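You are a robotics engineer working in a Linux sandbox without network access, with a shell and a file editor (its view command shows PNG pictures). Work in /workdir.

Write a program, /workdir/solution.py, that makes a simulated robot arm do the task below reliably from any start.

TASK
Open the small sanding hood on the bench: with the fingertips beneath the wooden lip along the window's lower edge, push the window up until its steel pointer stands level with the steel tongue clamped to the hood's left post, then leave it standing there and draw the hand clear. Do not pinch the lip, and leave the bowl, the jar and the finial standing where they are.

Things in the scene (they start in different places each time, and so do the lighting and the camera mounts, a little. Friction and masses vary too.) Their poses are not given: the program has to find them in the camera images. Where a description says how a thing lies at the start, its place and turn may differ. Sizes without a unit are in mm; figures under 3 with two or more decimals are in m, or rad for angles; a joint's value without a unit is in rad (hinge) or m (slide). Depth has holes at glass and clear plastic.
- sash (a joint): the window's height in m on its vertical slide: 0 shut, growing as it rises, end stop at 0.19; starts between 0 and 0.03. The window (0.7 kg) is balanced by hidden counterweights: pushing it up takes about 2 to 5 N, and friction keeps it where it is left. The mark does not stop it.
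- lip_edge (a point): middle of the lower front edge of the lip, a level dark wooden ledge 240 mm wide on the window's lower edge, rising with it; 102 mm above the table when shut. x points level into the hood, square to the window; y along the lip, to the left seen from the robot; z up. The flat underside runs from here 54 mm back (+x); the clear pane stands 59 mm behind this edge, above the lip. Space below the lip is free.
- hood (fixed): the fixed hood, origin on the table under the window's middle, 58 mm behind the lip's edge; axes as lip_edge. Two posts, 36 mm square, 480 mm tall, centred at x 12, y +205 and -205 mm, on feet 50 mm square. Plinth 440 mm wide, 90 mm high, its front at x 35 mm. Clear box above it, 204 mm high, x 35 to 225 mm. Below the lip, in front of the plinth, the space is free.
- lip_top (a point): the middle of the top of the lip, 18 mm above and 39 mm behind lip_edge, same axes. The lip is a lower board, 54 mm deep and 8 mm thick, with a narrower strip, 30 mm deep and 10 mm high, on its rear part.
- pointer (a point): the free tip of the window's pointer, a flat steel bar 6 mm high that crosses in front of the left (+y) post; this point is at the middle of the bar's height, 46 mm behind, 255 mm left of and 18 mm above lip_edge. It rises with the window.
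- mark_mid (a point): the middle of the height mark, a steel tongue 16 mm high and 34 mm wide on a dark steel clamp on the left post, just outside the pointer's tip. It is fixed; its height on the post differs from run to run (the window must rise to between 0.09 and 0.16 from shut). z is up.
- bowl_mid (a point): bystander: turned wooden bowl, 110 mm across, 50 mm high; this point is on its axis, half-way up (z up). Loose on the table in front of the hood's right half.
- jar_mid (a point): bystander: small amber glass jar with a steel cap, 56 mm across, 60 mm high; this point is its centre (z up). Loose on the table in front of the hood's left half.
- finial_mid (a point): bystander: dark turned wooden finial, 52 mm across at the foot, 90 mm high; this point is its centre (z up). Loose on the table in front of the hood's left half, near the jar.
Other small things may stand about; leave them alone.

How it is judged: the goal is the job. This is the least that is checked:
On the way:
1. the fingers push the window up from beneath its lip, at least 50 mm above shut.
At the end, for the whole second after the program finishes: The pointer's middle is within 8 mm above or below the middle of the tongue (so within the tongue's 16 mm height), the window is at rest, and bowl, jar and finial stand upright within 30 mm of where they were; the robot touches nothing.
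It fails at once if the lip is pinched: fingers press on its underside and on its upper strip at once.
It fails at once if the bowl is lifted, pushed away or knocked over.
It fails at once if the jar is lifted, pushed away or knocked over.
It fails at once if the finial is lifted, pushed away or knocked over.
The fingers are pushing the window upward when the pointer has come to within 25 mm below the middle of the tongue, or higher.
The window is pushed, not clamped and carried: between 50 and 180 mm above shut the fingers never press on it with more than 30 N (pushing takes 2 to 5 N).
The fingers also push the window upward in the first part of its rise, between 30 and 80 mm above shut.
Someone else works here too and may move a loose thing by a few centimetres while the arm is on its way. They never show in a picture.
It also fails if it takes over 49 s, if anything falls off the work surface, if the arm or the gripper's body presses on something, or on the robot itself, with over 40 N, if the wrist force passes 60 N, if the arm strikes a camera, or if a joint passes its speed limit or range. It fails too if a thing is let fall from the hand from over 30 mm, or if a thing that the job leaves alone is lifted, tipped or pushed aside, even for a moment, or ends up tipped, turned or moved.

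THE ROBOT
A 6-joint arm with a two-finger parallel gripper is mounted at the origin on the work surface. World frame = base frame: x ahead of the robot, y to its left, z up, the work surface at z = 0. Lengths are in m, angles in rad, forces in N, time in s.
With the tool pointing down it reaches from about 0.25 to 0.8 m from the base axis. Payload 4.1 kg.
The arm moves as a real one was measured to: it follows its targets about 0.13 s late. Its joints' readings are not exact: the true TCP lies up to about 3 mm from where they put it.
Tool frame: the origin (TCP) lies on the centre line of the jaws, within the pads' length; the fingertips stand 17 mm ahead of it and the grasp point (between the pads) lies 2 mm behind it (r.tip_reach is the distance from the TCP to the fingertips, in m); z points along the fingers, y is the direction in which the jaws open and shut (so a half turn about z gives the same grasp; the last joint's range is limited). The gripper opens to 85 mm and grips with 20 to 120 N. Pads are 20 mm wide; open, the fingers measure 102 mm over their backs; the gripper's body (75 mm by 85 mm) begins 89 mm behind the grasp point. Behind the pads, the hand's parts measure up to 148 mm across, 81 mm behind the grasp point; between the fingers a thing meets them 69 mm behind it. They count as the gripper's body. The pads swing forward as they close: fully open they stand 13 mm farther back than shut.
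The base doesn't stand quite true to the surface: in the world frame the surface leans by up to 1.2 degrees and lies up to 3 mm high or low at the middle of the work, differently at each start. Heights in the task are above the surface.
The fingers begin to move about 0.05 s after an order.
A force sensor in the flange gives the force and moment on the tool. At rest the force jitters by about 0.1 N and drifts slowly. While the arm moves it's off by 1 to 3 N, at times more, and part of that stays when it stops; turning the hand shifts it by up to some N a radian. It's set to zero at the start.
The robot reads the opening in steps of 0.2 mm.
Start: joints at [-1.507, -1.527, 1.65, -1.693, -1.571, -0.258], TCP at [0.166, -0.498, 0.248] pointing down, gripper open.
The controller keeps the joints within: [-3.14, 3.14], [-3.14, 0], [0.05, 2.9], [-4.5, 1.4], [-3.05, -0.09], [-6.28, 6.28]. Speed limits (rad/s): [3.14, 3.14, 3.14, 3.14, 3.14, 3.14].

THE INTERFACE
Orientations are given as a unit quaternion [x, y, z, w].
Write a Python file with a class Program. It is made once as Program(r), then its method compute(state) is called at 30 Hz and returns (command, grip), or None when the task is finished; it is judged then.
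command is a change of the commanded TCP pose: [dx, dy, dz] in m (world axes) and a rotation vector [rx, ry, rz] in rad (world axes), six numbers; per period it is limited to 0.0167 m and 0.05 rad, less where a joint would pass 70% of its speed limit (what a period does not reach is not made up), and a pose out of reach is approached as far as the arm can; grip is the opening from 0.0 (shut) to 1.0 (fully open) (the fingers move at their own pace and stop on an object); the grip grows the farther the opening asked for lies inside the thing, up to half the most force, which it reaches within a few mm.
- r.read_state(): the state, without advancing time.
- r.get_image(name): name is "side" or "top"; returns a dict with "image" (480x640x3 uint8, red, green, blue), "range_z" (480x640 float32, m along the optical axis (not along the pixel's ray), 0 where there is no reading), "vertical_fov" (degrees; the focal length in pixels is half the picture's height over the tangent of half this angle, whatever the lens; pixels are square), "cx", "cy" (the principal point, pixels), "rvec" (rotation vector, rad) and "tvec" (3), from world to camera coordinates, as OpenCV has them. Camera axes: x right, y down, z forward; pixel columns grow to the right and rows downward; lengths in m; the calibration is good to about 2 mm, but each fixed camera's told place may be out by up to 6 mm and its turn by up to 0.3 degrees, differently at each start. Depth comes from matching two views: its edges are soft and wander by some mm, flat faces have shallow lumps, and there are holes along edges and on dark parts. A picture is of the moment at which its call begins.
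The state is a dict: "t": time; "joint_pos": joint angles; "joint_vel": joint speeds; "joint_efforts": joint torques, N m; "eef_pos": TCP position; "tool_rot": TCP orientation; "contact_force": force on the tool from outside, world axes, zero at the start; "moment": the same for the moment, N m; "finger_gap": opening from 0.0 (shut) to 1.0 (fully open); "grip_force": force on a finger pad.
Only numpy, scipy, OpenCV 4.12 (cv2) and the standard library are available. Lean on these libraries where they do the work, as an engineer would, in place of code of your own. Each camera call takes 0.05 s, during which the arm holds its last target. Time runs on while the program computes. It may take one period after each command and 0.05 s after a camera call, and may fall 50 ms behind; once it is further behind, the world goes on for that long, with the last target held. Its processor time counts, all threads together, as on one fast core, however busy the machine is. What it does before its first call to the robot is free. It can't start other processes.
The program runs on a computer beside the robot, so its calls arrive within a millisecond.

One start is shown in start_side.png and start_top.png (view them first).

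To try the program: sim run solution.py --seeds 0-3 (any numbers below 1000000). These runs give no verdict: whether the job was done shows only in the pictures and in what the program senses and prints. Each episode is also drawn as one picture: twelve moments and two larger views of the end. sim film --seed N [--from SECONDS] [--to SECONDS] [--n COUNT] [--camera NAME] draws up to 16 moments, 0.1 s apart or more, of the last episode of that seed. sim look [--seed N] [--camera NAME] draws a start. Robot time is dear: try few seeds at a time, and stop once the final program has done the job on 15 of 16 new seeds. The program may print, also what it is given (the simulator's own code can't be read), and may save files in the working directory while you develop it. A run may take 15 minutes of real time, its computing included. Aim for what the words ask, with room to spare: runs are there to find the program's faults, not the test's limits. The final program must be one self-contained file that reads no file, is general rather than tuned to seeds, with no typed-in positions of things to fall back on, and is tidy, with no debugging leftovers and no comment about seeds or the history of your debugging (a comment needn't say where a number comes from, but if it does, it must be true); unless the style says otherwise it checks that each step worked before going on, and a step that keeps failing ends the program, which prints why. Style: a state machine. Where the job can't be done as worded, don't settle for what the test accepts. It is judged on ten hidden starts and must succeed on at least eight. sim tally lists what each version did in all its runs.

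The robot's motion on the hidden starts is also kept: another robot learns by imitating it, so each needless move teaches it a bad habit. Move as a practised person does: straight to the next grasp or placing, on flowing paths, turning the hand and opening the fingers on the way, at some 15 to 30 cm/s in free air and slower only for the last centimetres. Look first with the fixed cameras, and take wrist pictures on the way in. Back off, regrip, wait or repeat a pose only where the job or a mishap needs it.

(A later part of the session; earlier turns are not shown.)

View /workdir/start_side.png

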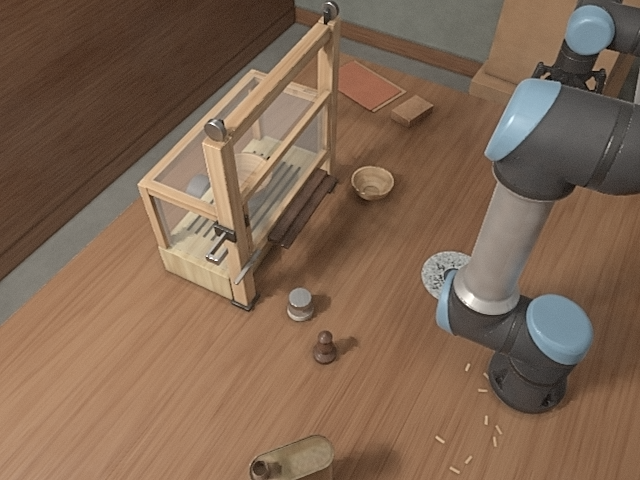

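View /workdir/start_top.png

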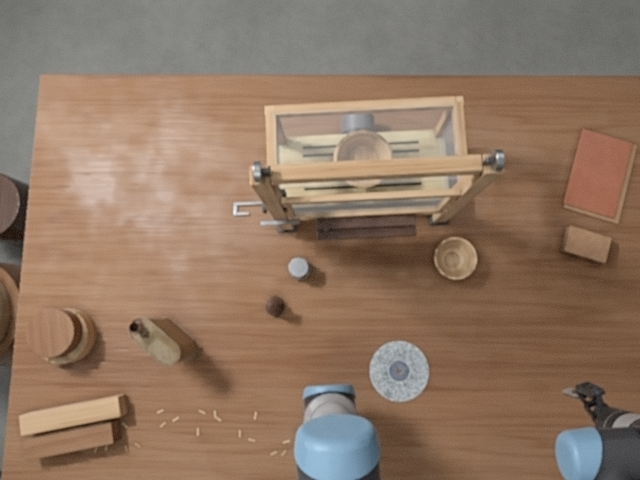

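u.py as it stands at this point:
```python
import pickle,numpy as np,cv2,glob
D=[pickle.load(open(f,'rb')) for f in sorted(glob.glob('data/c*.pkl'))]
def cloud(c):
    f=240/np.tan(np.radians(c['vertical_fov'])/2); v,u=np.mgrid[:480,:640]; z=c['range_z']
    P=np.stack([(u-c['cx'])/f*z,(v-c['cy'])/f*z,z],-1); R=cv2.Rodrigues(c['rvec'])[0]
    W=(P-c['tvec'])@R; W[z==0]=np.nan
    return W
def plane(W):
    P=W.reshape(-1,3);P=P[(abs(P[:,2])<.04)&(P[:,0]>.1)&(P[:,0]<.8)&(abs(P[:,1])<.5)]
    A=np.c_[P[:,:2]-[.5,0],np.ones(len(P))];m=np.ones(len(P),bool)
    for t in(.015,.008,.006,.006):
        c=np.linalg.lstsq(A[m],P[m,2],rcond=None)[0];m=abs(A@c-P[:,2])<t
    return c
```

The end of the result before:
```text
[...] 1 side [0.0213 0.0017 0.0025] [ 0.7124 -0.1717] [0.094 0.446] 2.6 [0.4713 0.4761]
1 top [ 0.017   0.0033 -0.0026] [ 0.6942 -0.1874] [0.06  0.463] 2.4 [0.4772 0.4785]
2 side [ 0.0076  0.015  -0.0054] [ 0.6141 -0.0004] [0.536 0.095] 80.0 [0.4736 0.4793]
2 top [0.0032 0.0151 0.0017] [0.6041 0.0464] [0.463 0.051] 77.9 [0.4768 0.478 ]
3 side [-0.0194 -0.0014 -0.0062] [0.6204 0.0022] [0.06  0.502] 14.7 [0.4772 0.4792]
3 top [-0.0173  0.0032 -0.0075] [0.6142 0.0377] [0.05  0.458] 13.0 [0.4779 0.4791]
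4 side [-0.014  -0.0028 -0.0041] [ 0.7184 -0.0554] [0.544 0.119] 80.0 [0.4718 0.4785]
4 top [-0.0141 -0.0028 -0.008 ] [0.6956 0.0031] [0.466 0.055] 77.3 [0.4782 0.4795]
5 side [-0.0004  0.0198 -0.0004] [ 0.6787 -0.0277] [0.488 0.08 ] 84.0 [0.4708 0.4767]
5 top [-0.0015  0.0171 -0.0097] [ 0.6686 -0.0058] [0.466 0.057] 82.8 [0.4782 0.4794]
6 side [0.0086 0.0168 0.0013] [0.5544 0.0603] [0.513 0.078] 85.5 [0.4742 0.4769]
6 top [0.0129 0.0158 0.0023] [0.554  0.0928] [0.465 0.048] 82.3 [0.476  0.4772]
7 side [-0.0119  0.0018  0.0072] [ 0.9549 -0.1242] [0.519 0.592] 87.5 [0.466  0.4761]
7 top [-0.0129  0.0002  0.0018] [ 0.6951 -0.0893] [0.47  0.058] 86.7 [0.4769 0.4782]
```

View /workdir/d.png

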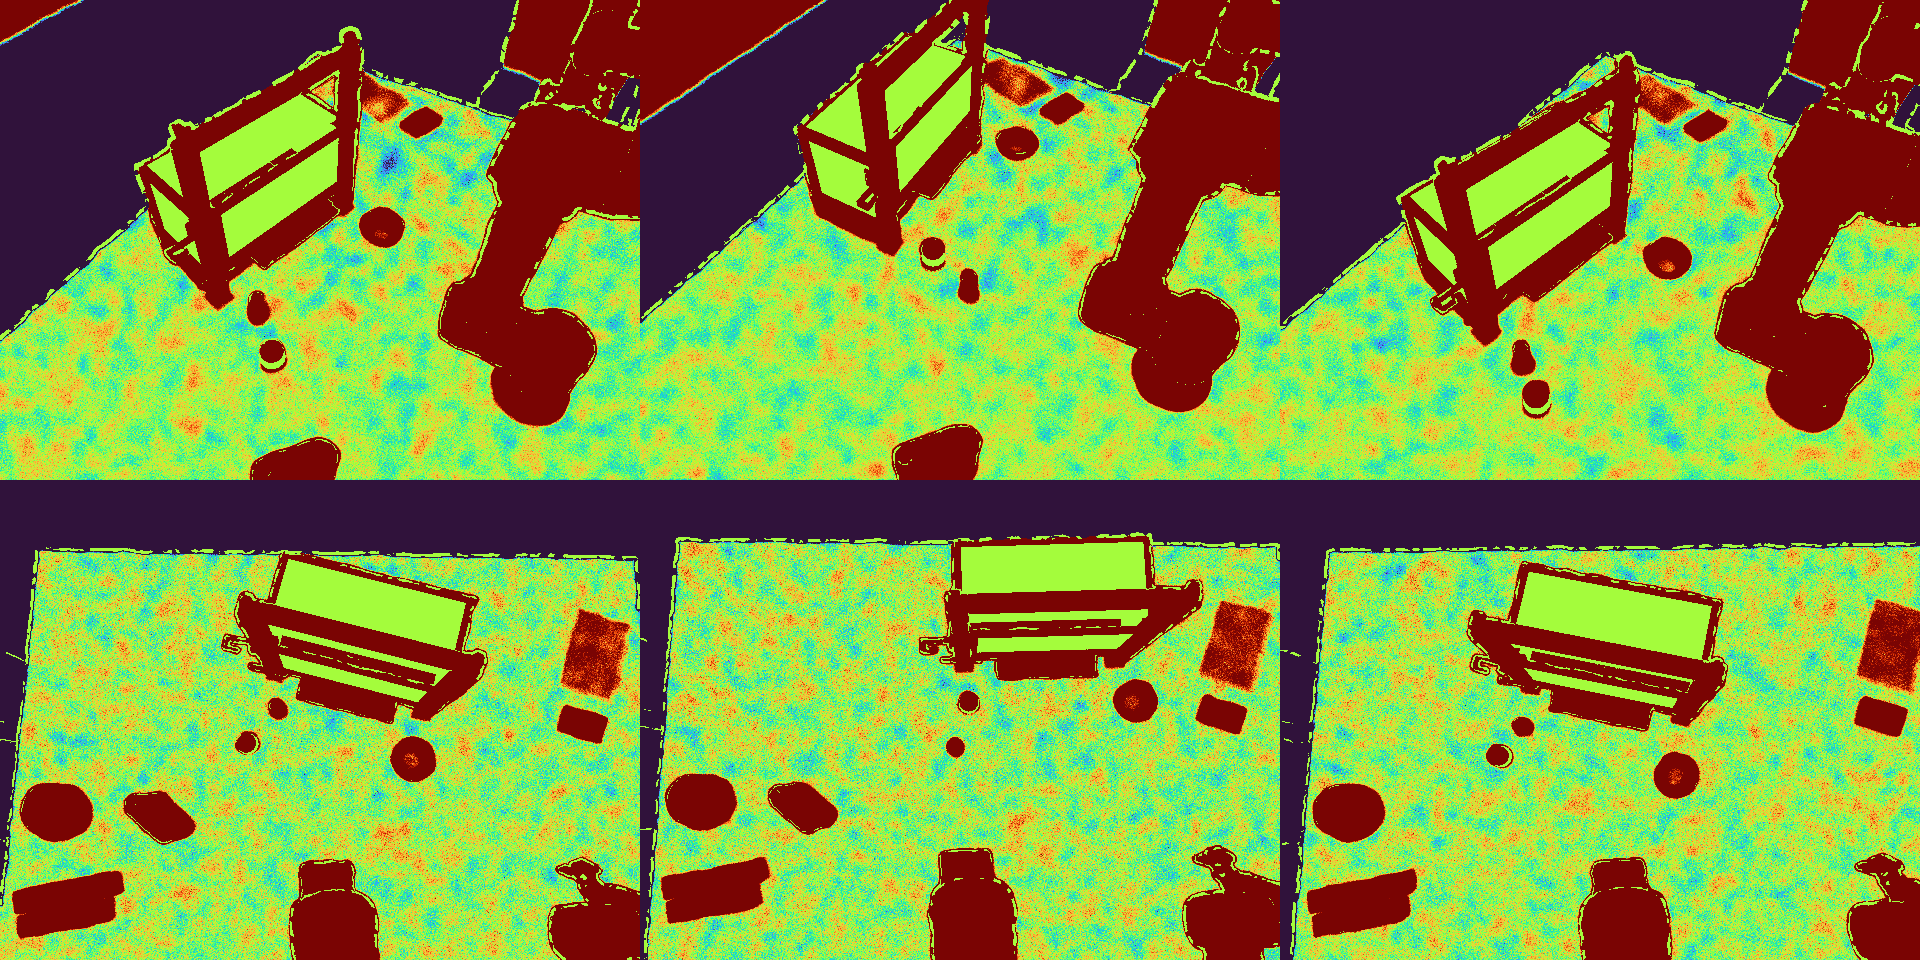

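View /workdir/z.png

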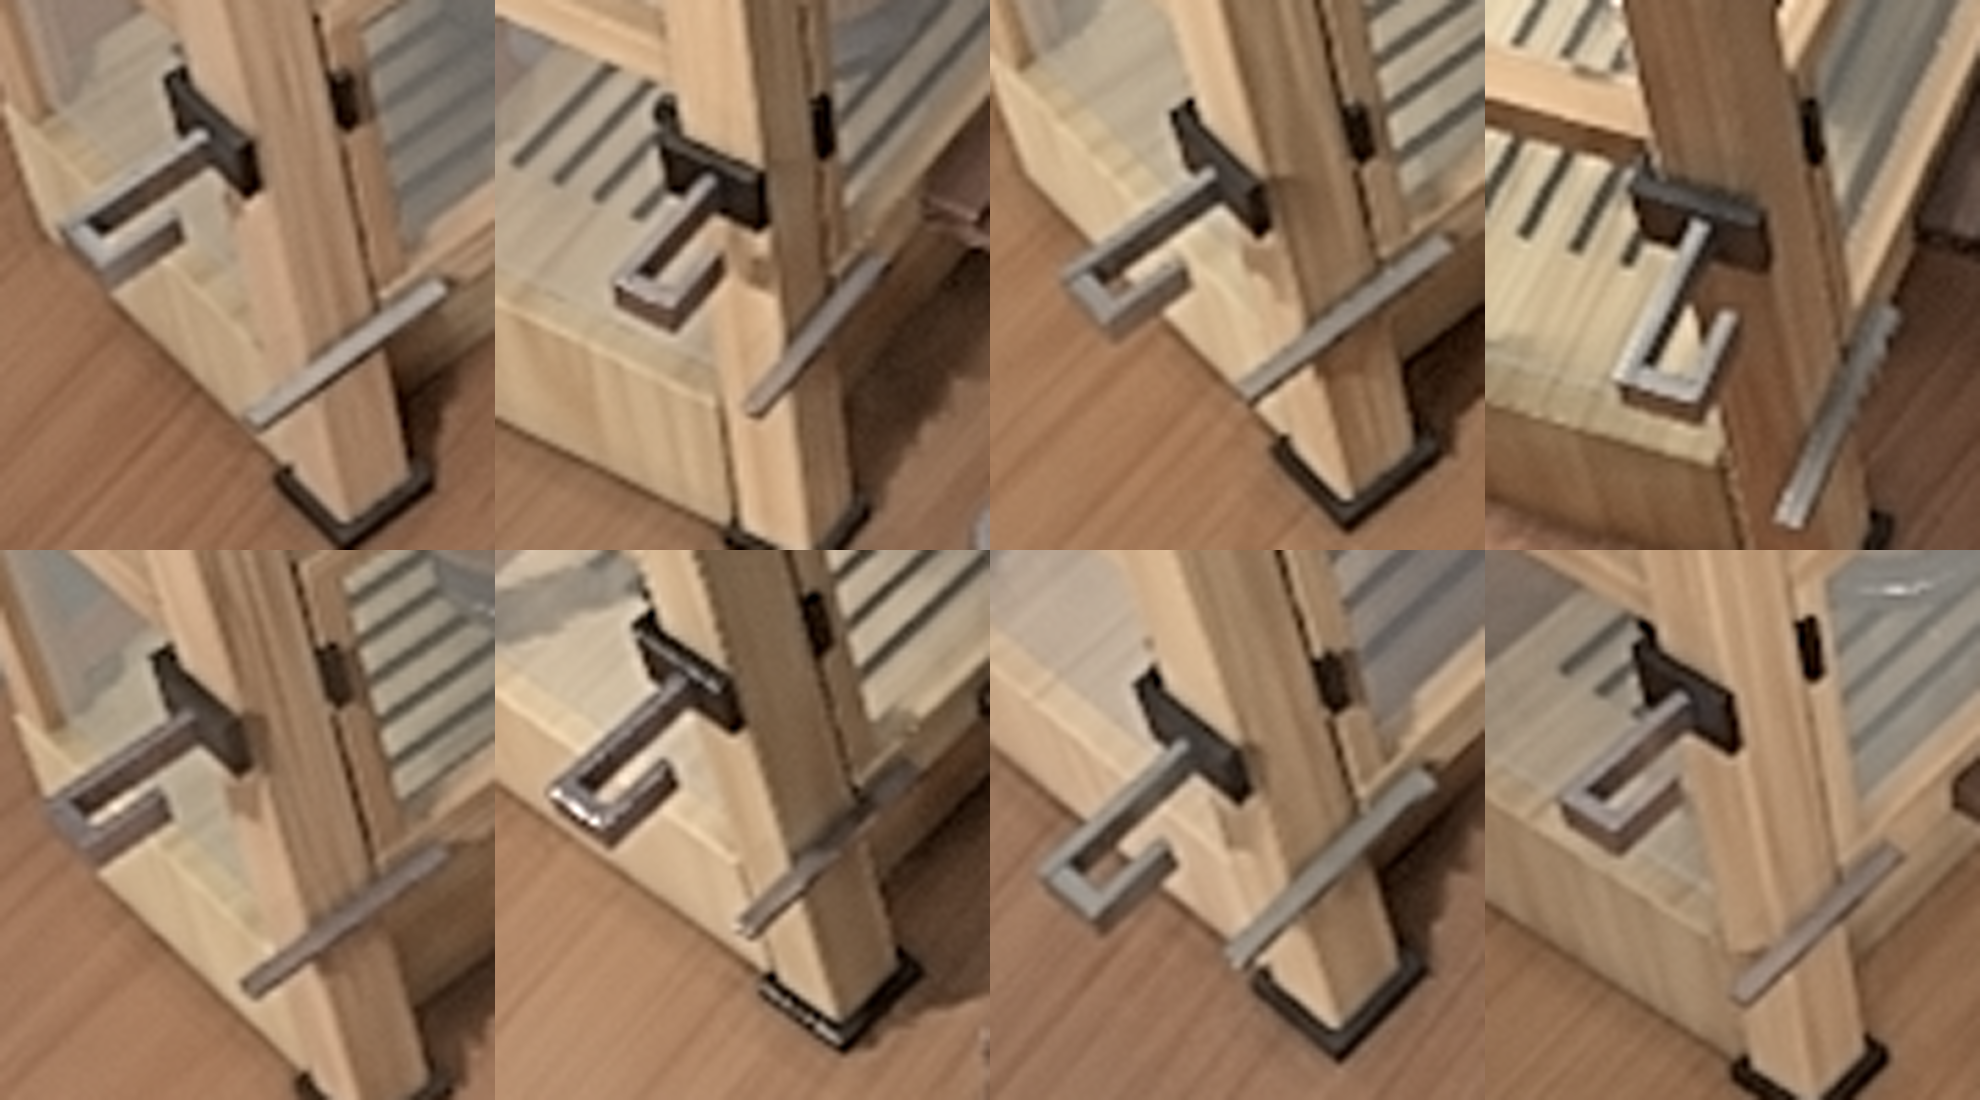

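```bash
cd /workdir; cat >> u.py <<'E'
from scipy.spatial.transform import Rotation as Rot
from scipy.optimize import least_squares
def tframe(c):
    z=np.array([-c[0],-c[1],1]);z/=np.linalg.norm(z);x=np.array([1,0,c[0]]);x/=np.linalg.norm(x)
    return np.c_[x,np.cross(z,x),z],np.array([0,0,c[2]-.5*c[0]])
def toph(d):
    W=np.nanmean([cloud(c) for c in d['top']],0);R,o=tframe(plane(W));T=(W-o)@R
    m=(T[...,2]>.47)&(T[...,2]<.488)&(T[...,0]>.4)&(abs(T[...,1])<.5)
    P=T[m][:,:2];mu=P.mean(0);v=np.linalg.svd(P-mu,full_matrices=False)[2][0];v*=np.sign(v[1])
    A=np.array([[v[1],v[0]],[-v[0],v[1]]]);Q=(P-mu)@A
    mid=np.array([np.median(Q[:,0])-.012,np.percentile(Q[:,1],[.5,99.5]).mean()])
    H=np.eye(3);H[:2,:2]=A
    return H,np.r_[mu+A@mid,0]
E
cat > v3.py <<'E'
from u import *
import sys
def plot(P,C,a,b,ra,rb,s):
    im=np.full((int((rb[1]-rb[0])*s),int((ra[1]-ra[0])*s),3),255,'u1')
    for g in np.arange(-.5,.6,.02):
        col=(150,150,255) if abs(g/.1-round(g/.1))<.01 else (225,225,225)
        cv2.line(im,(int((g-ra[0])*s),0),(int((g-ra[0])*s),9999),col);cv2.line(im,(0,int((rb[1]-g)*s)),(9999,int((rb[1]-g)*s)),col)
    for p,c in zip(P,C):
        cv2.circle(im,(int((p[a]-ra[0])*s),int((rb[1]-p[b])*s)),1,tuple(int(x) for x in c),-1)
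    return im
rows=[]
for k in (0,3):
  d=D[k];H,h=toph(d)
  for n in('side','top'):
    W=np.nanmean([cloud(c) for c in d[n]],0);R,o=tframe(plane(W));T=((W-o)@R-h)@H
    m=(T[...,2]>.02)&(abs(T[...,0])<.08)&(abs(T[...,1])<.32);P=T[m];C=d[n][0]['image'][...,::-1][m]
    l=P[:,1]>.16;c=abs(P[:,1])<.1;e=P[:,1]>.24
    hh=(P[:,2]>.1)&(P[:,2]<.3)&l
    rows.append(np.hstack([plot(P[l],C[l],1,2,(.14,.32),(.08,.32),2200),plot(P[c],C[c],0,2,(-.08,.08),(.08,.32),2200),plot(P[e],C[e],0,2,(-.08,.08),(.08,.32),2200),plot(P[hh],C[hh],0,1,(-.08,.08),(.08,.32),2200)]))
cv2.imwrite('d.png',np.vstack(rows))
E
python3 v3.py 2>/dev/null
```

View /workdir/d.png

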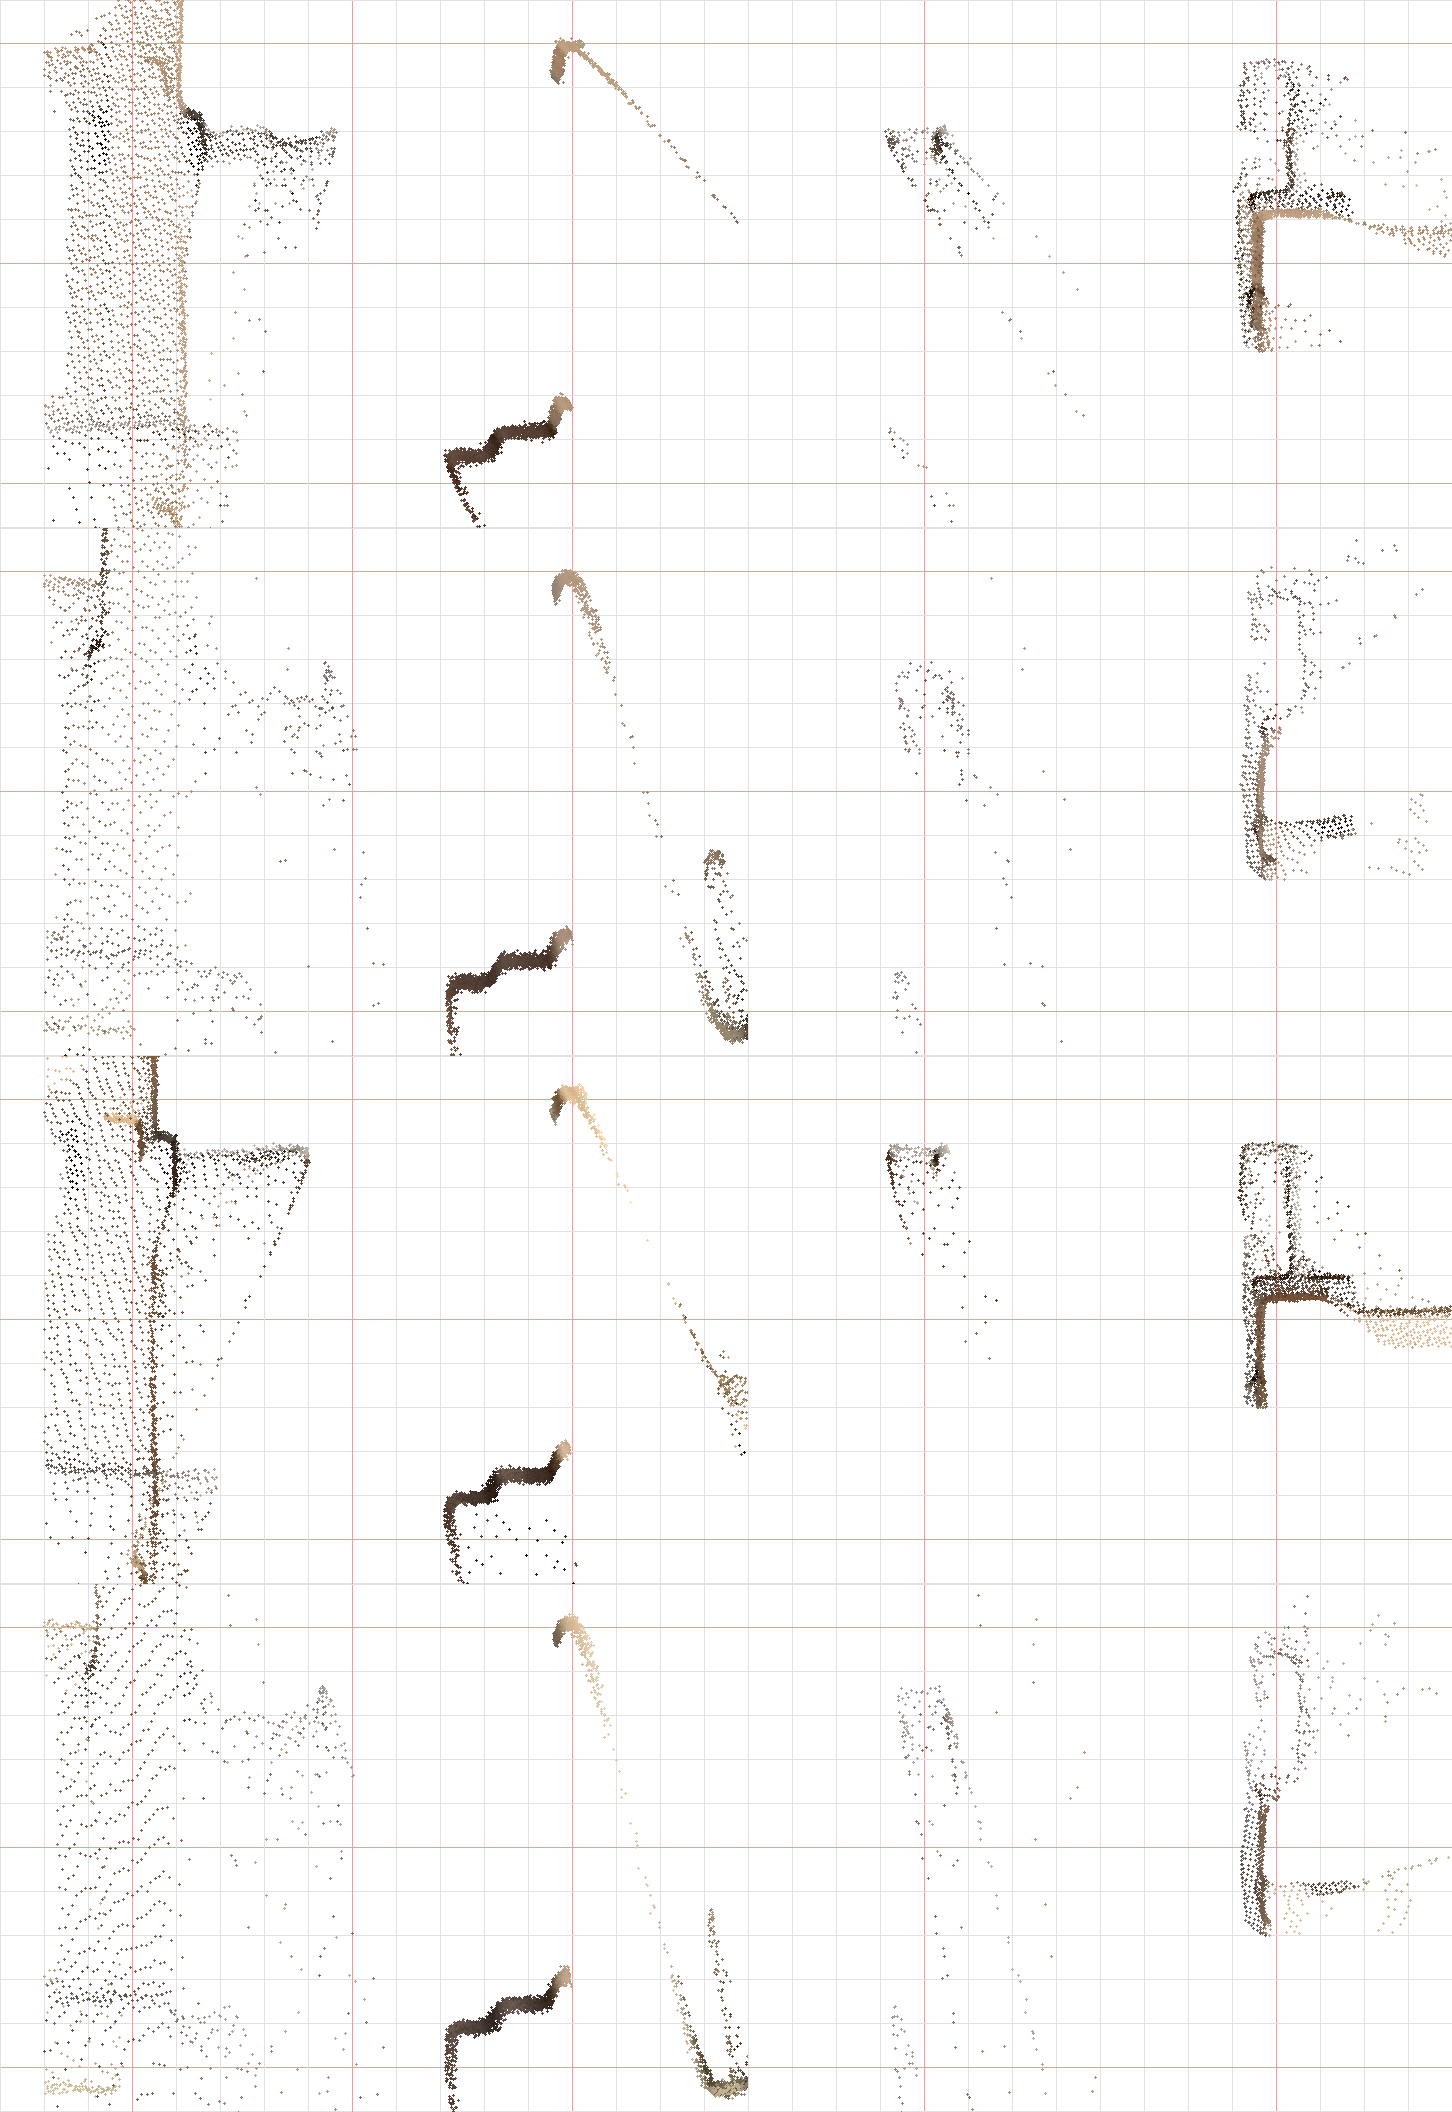

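```bash
cd /workdir; cat > kin.py <<'E'
import numpy as np
from scipy.spatial.transform import Rotation as Rot
def Rz(a): c,s=np.cos(a),np.sin(a);return np.array([[c,-s,0],[s,c,0],[0,0,1]])
def Ry(a): c,s=np.cos(a),np.sin(a);return np.array([[c,0,s],[0,1,0],[-s,0,c]])
L=0.1
def frames(q):
    F=[];R=Rz(q[0]);p=np.array([0,0,.1625]);F.append((R,p))
    p=p+R@[0,.138,0];R=R@Ry(np.pi/2+q[1]);F.append((R,p))
    p=p+R@[0,-.131,.425];R=R@Ry(q[2]);F.append((R,p))
    p=p+R@[0,0,.3922];R=R@Ry(np.pi/2+q[3]);F.append((R,p))
    p=p+R@[0,.1265,0];R=R@Rz(q[4]);F.append((R,p))
    p=p+R@[0,0,.0997];R=R@Ry(q[5]);F.append((R,p))
    return F
q0=np.array([-1.507068, -1.527084,  1.649616, -1.6932  , -1.570824, -0.258096])
R6,p6=frames(q0)[-1]
T=R6.T@(np.array([ 0.16604624, -0.49803163,  0.24814276])-p6);RT=R6.T@Rot.from_quat([ 8.11263751e-01, -5.84680359e-01,0,0]).as_matrix()
def fk(q):
    R,p=frames(q)[-1];return p+R@T,R@RT
def ik(p,R,q):
    for _ in range(50):
        F=frames(q);a,B=fk(q);e=np.r_[p-a,Rot.from_matrix(R@B.T).as_rotvec()]
        if abs(e).max()<1e-6:break
        ax=[f[0][:,i] for f,i in zip(F,(2,1,1,1,2,1))]
        J=np.array([np.r_[np.cross(x,a-f[1]),x] for x,f in zip(ax,F)]).T
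        d=np.linalg.solve(J.T@J+1e-5*np.eye(6),J.T@e);q=q+d*min(1,.2/abs(d).max())
    return q,abs(e).max()
CAP=dict(base=(0,[0,0,-.16],[0,0,.02],.07),sh=(1,[0,-.1,0],[0,.02,0],.06),ua=(1,[0,0,0],[0,0,.4],.054),fa=(2,[0,0,0],[0,0,.39],.042),w1=(3,[0,-.02,0],[0,.12,0],.042),w2=(4,[0,0,-.02],[0,0,.1],.042),w3=(5,[0,-.02,0],[0,.18,0],.044))
def caps(q):
    F=frames(q);t=np.linspace(0,1,25)[:,None]
    return {k:(F[i][1]+(np.array(a)*(1-t)+np.array(b)*t)@F[i][0].T,r) for k,(i,a,b,r) in CAP.items()}
def clear(q):
    C=caps(q);s=min((np.linalg.norm(C[a][0][:,None]-C[b][0],axis=2).min()-C[a][1]-C[b][1],a+'-'+b) for a in('base','sh','ua') for b in('w1','w2','w3'))
    f=np.linalg.norm(C['fa'][0][:,None]-C['w3'][0],axis=2).min()-.086
    return round(s[0],3),s[1],round(f,3),round(min(C[k][0][:,2].min()-C[k][1] for k in('fa','w1','w2','w3')),3)
if __name__=='__main__':
    np.set_printoptions(precision=2,suppress=True);print(T*1000,RT)
    for (x,y,yaw) in[(.55,.09,-8),(.55,0,-15),(.55,0,15),(.55,-.15,15),(.55,-.15,-15),(.7,-.19,2),(.7,0.1,0)]:
      for th in(15,20,25,30,35):
        H=Rz(np.radians(yaw));R=H@Ry(np.pi/2+np.radians(th))@Rz(np.pi)
        out=[]
        for dx,z in((-.058,.077),(-.1,.095),(-.058,.25),(-.12,.25)):
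            q,e=ik(np.array([x,y,z])+H@[dx,0,0],R,np.array([-.5,-1.2,2.4,-3.8,-1.8,0]))
            out.append(clear(q))
            if dx==-.1:qq=q
        print(x,y,yaw,th,qq,*[' '.join(map(str,o))+' |' for o in out])
E
python3 kin.py
```

```bash
cd /workdir; cat > v4.py <<'E'
from u import *
from scipy import ndimage as nd
np.set_printoptions(precision=3,suppress=True)
for k,d in enumerate(D):
    H,h=toph(d)
    W=np.nanmean([cloud(c) for c in d['top']],0);R,o=tframe(plane(W));T=((W-o)@R-h)@H
    m=(T[...,2]>.012)&(T[...,0]<-.068)&(T[...,0]>-.55)&(abs(T[...,1])<.4)&(T[...,2]<.12)
    l,n=nd.label(m);print(k,h,round(np.degrees(np.arctan2(H[1,0],H[0,0])),1),end=' ')
    for i in range(1,n+1):
        P=T[l==i]
        if len(P)>100: print(np.r_[P[:,:2].mean(0),np.percentile(P[:,2],98)],end=' ')
    print()
E
python3 v4.py 2>/dev/null; sim look --seed 0 --camera foo
```

```text
[ -0.46 291.     0.23] [[ 0.  1.  0.]
 [-0. -0.  1.]
 [ 1. -0.  0.]]
0.55 0.09 -8 15 [ 0.05 -0.65  2.71 -4.94 -1.76  0.05] 0.025 ua-w3 0.037 -0.005 | -0.011 ua-w3 0.034 0.013 | 0.084 base-w1 0.052 0.168 | 0.032 base-w1 0.053 0.168 |
0.55 0.09 -8 20 [ 0.04 -0.79  2.75 -4.74 -1.74  0.06] 0.029 ua-w3 0.04 0.022 | -0.006 ua-w3 0.038 0.04 | 0.089 ua-w2 0.06 0.195 | 0.041 base-w1 0.062 0.195 |
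0.55 0.09 -8 25 [ 0.03 -0.95  2.77 -4.52 -1.73  0.07] 0.04 ua-w3 0.043 0.05 | 0.009 ua-w3 0.042 0.068 | 0.098 ua-w2 0.067 0.223 | 0.056 base-w1 0.07 0.223 |
0.55 0.09 -8 30 [ 0.02 -1.12  2.77 -4.26 -1.71  0.08] 0.06 ua-w3 0.046 0.077 | 0.033 ua-w3 0.046 0.095 | 0.11 ua-w2 0.073 0.25 | 0.072 ua-w2 0.074 0.25 |
0.55 0.09 -8 35 [ 0.01 -1.29  2.76 -3.99 -1.7   0.09] 0.082 ua-w2 0.052 0.096 | 0.045 ua-w2 0.053 0.114 | 0.126 ua-w2 0.075 0.269 | 0.091 ua-w2 0.074 0.269 |
0.55 0 -15 15 [-0.21 -0.58  2.76 -5.05 -1.62  0.01] 0.009 ua-w3 0.04 -0.005 | -0.032 ua-w3 0.039 0.013 | 0.066 base-w1 0.05 0.168 | 0.01 base-w1 0.051 0.168 |
0.55 0 -15 20 [-0.21 -0.73  2.79 -4.86 -1.62  0.02] 0.012 ua-w3 0.04 0.022 | -0.029 ua-w3 0.04 0.04 | 0.074 base-w1 0.058 0.195 | 0.022 base-w1 0.061 0.195 |
0.55 0 -15 25 [-0.21 -0.91  2.82 -4.61 -1.62  0.02] 0.024 ua-w3 0.041 0.049 | -0.014 ua-w3 0.041 0.067 | 0.085 ua-w2 0.066 0.222 | 0.039 base-w1 0.069 0.222 |
0.55 0 -15 30 [-0.22 -1.11  2.82 -4.33 -1.61  0.02] 0.044 ua-w3 0.043 0.077 | 0.013 ua-w3 0.043 0.095 | 0.099 ua-w2 0.072 0.25 | 0.059 ua-w2 0.075 0.25 |
0.55 0 -15 35 [-0.22 -1.3   2.8  -4.04 -1.61  0.02] 0.068 ua-w2 0.049 0.096 | 0.028 sh-w2 0.05 0.114 | 0.116 ua-w2 0.075 0.269 | 0.08 ua-w2 0.075 0.269 |
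0.55 0 15 15 [-1.2  -0.6   2.98 -4.35 -0.28 -1.17] 0.017 ua-w3 0.022 0.017 | -0.046 base-w1 0.026 0.08 | 0.037 ua-w2 0.056 0.19 | 0.045 base-w1 0.062 0.235 |
0.55 0 15 20 [-1.15 -0.93  2.98 -4.02 -0.38 -1.14] 0.024 base-w1 0.026 0.049 | -0.044 sh-w2 0.037 0.089 | 0.051 ua-w2 0.061 0.222 | 0.054 base-w1 0.062 0.244 |
0.55 0 15 25 [-1.1  -1.25  2.95 -3.7  -0.48 -1.1 ] 0.028 base-w1 0.034 0.079 | -0.036 sh-w2 0.049 0.098 | 0.071 ua-w2 0.063 0.252 | 0.068 base-w1 0.063 0.253 |
0.55 0 15 30 [-1.03 -1.48  2.9  -3.43 -0.59 -1.06] 0.031 sh-w2 0.044 0.088 | -0.021 ua-w2 0.058 0.106 | 0.092 ua-w2 0.064 0.261 | 0.086 ua-w2 0.064 0.261 |
0.55 0 15 35 [-0.97 -1.63  2.85 -3.24 -0.69 -1.01] 0.039 ua-w2 0.053 0.096 | -0.001 ua-w2 0.062 0.114 | 0.114 ua-w2 0.065 0.269 | 0.103 ua-w2 0.065 0.269 |
0.55 -0.15 15 15 [-1.39 -1.36  2.69 -2.61 -0.27 -1.87] 0.078 ua-w2 0.056 0.062 | 0.056 ua-w2 0.061 0.08 | 0.106 ua-w2 0.061 0.235 | 0.143 ua-w2 0.062 0.235 |
0.55 -0.15 15 20 [-1.36 -1.42  2.68 -2.7  -0.35 -1.72] 0.077 ua-w2 0.059 0.071 | 0.058 ua-w2 0.062 0.089 | 0.12 ua-w2 0.062 0.244 | 0.143 ua-w2 0.063 0.244 |
0.55 -0.15 15 25 [-1.33 -1.48  2.67 -2.72 -0.44 -1.61] 0.081 ua-w2 0.06 0.08 | 0.064 ua-w2 0.062 0.098 | 0.135 ua-w2 0.062 0.253 | 0.147 ua-w2 0.063 0.253 |
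0.55 -0.15 15 30 [-1.29 -1.53  2.64 -2.72 -0.52 -1.52] 0.088 ua-w2 0.062 0.088 | 0.073 ua-w2 0.063 0.106 | 0.15 ua-w2 0.063 0.261 | 0.155 ua-w2 0.064 0.261 |
0.55 -0.15 15 35 [-1.24 -1.58  2.61 -2.7  -0.61 -1.45] 0.098 ua-w2 0.063 0.096 | 0.084 ua-w2 0.064 0.114 | 0.165 ua-w2 0.064 0.269 | 0.165 ua-w2 0.064 0.269 |
0.55 -0.15 -15 15 [-1.06 -0.45  2.83 -5.16 -0.8  -0.26] 0.003 ua-w3 0.035 -0.003 | -0.054 ua-w3 0.04 0.016 | 0.052 base-w1 0.042 0.17 | -0.031 base-w1 0.05 0.174 |
0.55 -0.15 -15 20 [-1.02 -0.63  2.87 -4.92 -0.87 -0.32] 0.007 ua-w3 0.031 0.025 | -0.049 ua-w3 0.033 0.045 | 0.063 base-w1 0.052 0.198 | -0.008 base-w1 0.061 0.203 |
0.55 -0.15 -15 25 [-0.98 -0.87  2.89 -4.61 -0.93 -0.35] 0.023 ua-w3 0.031 0.053 | -0.027 ua-w3 0.029 0.074 | 0.077 ua-w2 0.061 0.226 | 0.019 base-w1 0.065 0.232 |
0.55 -0.15 -15 30 [-0.93 -1.13  2.88 -4.26 -1.   -0.38] 0.047 ua-w3 0.035 0.081 | 0.001 sh-w2 0.033 0.102 | 0.094 ua-w2 0.067 0.254 | 0.047 base-w1 0.067 0.26 |
0.55 -0.15 -15 35 [-0.89 -1.35  2.84 -3.92 -1.07 -0.39] 0.061 ua-w2 0.044 0.096 | 0.009 sh-w2 0.045 0.114 | 0.113 ua-w2 0.07 0.269 | 0.073 ua-w2 0.068 0.269 |
0.7 -0.19 2 15 [-0.93 -0.81  2.33 -4.22 -0.65 -0.36] 0.163 ua-w3 0.031 -0.0 | 0.144 ua-w3 0.031 0.02 | 0.204 ua-w3 0.048 0.173 | 0.167 ua-w2 0.048 0.176 |
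0.7 -0.19 2 20 [-0.91 -0.91  2.36 -4.03 -0.7  -0.44] 0.174 ua-w3 0.037 0.03 | 0.156 ua-w3 0.037 0.051 | 0.211 ua-w2 0.055 0.203 | 0.167 ua-w2 0.056 0.208 |
0.7 -0.19 2 25 [-0.89 -1.01  2.37 -3.84 -0.76 -0.51] 0.188 ua-w3 0.044 0.06 | 0.173 ua-w3 0.045 0.081 | 0.214 ua-w2 0.061 0.233 | 0.172 ua-w2 0.062 0.238 |
0.7 -0.19 2 30 [-0.87 -1.1   2.36 -3.66 -0.83 -0.56] 0.205 ua-w3 0.051 0.088 | 0.175 ua-w2 0.052 0.106 | 0.22 ua-w2 0.065 0.261 | 0.182 ua-w2 0.065 0.261 |
0.7 -0.19 2 35 [-0.84 -1.17  2.34 -3.48 -0.89 -0.6 ] 0.208 ua-w2 0.058 0.096 | 0.178 ua-w2 0.059 0.114 | 0.228 ua-w2 0.067 0.269 | 0.194 ua-w2 0.066 0.269 |
0.7 0.1 0 15 [-0.11 -0.79  2.41 -4.49 -1.47 -0.03] 0.128 ua-w3 0.039 -0.005 | 0.098 ua-w3 0.038 0.013 | 0.167 ua-w3 0.051 0.168 | 0.13 ua-w3 0.049 0.168 |
0.7 0.1 0 20 [-0.11 -0.89  2.43 -4.33 -1.47 -0.04] 0.136 ua-w3 0.041 0.022 | 0.107 ua-w3 0.04 0.04 | 0.188 ua-w3 0.057 0.195 | 0.147 ua-w2 0.056 0.195 |
0.7 0.1 0 25 [-0.1  -0.99  2.44 -4.15 -1.48 -0.04] 0.149 ua-w3 0.045 0.049 | 0.122 ua-w3 0.044 0.067 | 0.199 ua-w2 0.064 0.222 | 0.153 ua-w2 0.063 0.222 |
0.7 0.1 0 30 [-0.1  -1.08  2.43 -3.97 -1.48 -0.05] 0.166 ua-w3 0.051 0.077 | 0.142 ua-w3 0.05 0.095 | 0.206 ua-w2 0.069 0.25 | 0.163 ua-w2 0.069 0.25 |
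0.7 0.1 0 35 [-0.1  -1.16  2.41 -3.78 -1.49 -0.05] 0.185 ua-w3 0.057 0.096 | 0.162 ua-w2 0.057 0.114 | 0.215 ua-w2 0.073 0.269 | 0.175 ua-w2 0.073 0.269 |
```

```text
0 [ 0.621 -0.04   0.   ] -13.9 [-0.09   0.17   0.087] [-0.195  0.224  0.063] [-0.126 -0.207  0.045] [-0.416  0.339  0.118] 
1 [ 0.681 -0.175  0.   ] 2.1 [-0.113 -0.26   0.045] [-0.104  0.189  0.063] [-0.223  0.226  0.087] 
2 [0.588 0.05  0.   ] -11.8 [-0.107  0.198  0.084] [-0.192  0.241  0.062] [-0.147 -0.217  0.045] [-0.537  0.39   0.054] 
3 [0.59  0.036 0.   ] 12.9 [-0.125 -0.258  0.045] [-0.107  0.2    0.062] [-0.227  0.208  0.085] [-0.237  0.396  0.118] [-0.447  0.143  0.116] 
4 [0.671 0.001 0.   ] -12.2 [-0.104  0.204  0.063] [-0.11  -0.228  0.045] [-0.194  0.253  0.085] [-0.45   0.306  0.117] 
5 [ 0.651 -0.     0.   ] -6.4 [-0.104  0.212  0.085] [-0.166 -0.204  0.046] [-0.215  0.225  0.064] [-0.401  0.348  0.118] 
6 [0.544 0.094 0.   ] -7.7 [-0.111  0.192  0.063] [-0.114 -0.226  0.045] [-0.19   0.242  0.085] [-0.474  0.387  0.053] [-0.532  0.39   0.052] 
7 [ 0.669 -0.081  0.   ] -3.6 [-0.124  0.206  0.086] [-0.116 -0.253  0.045] [-0.229  0.196  0.063] 
refused: cameras: side, top
```

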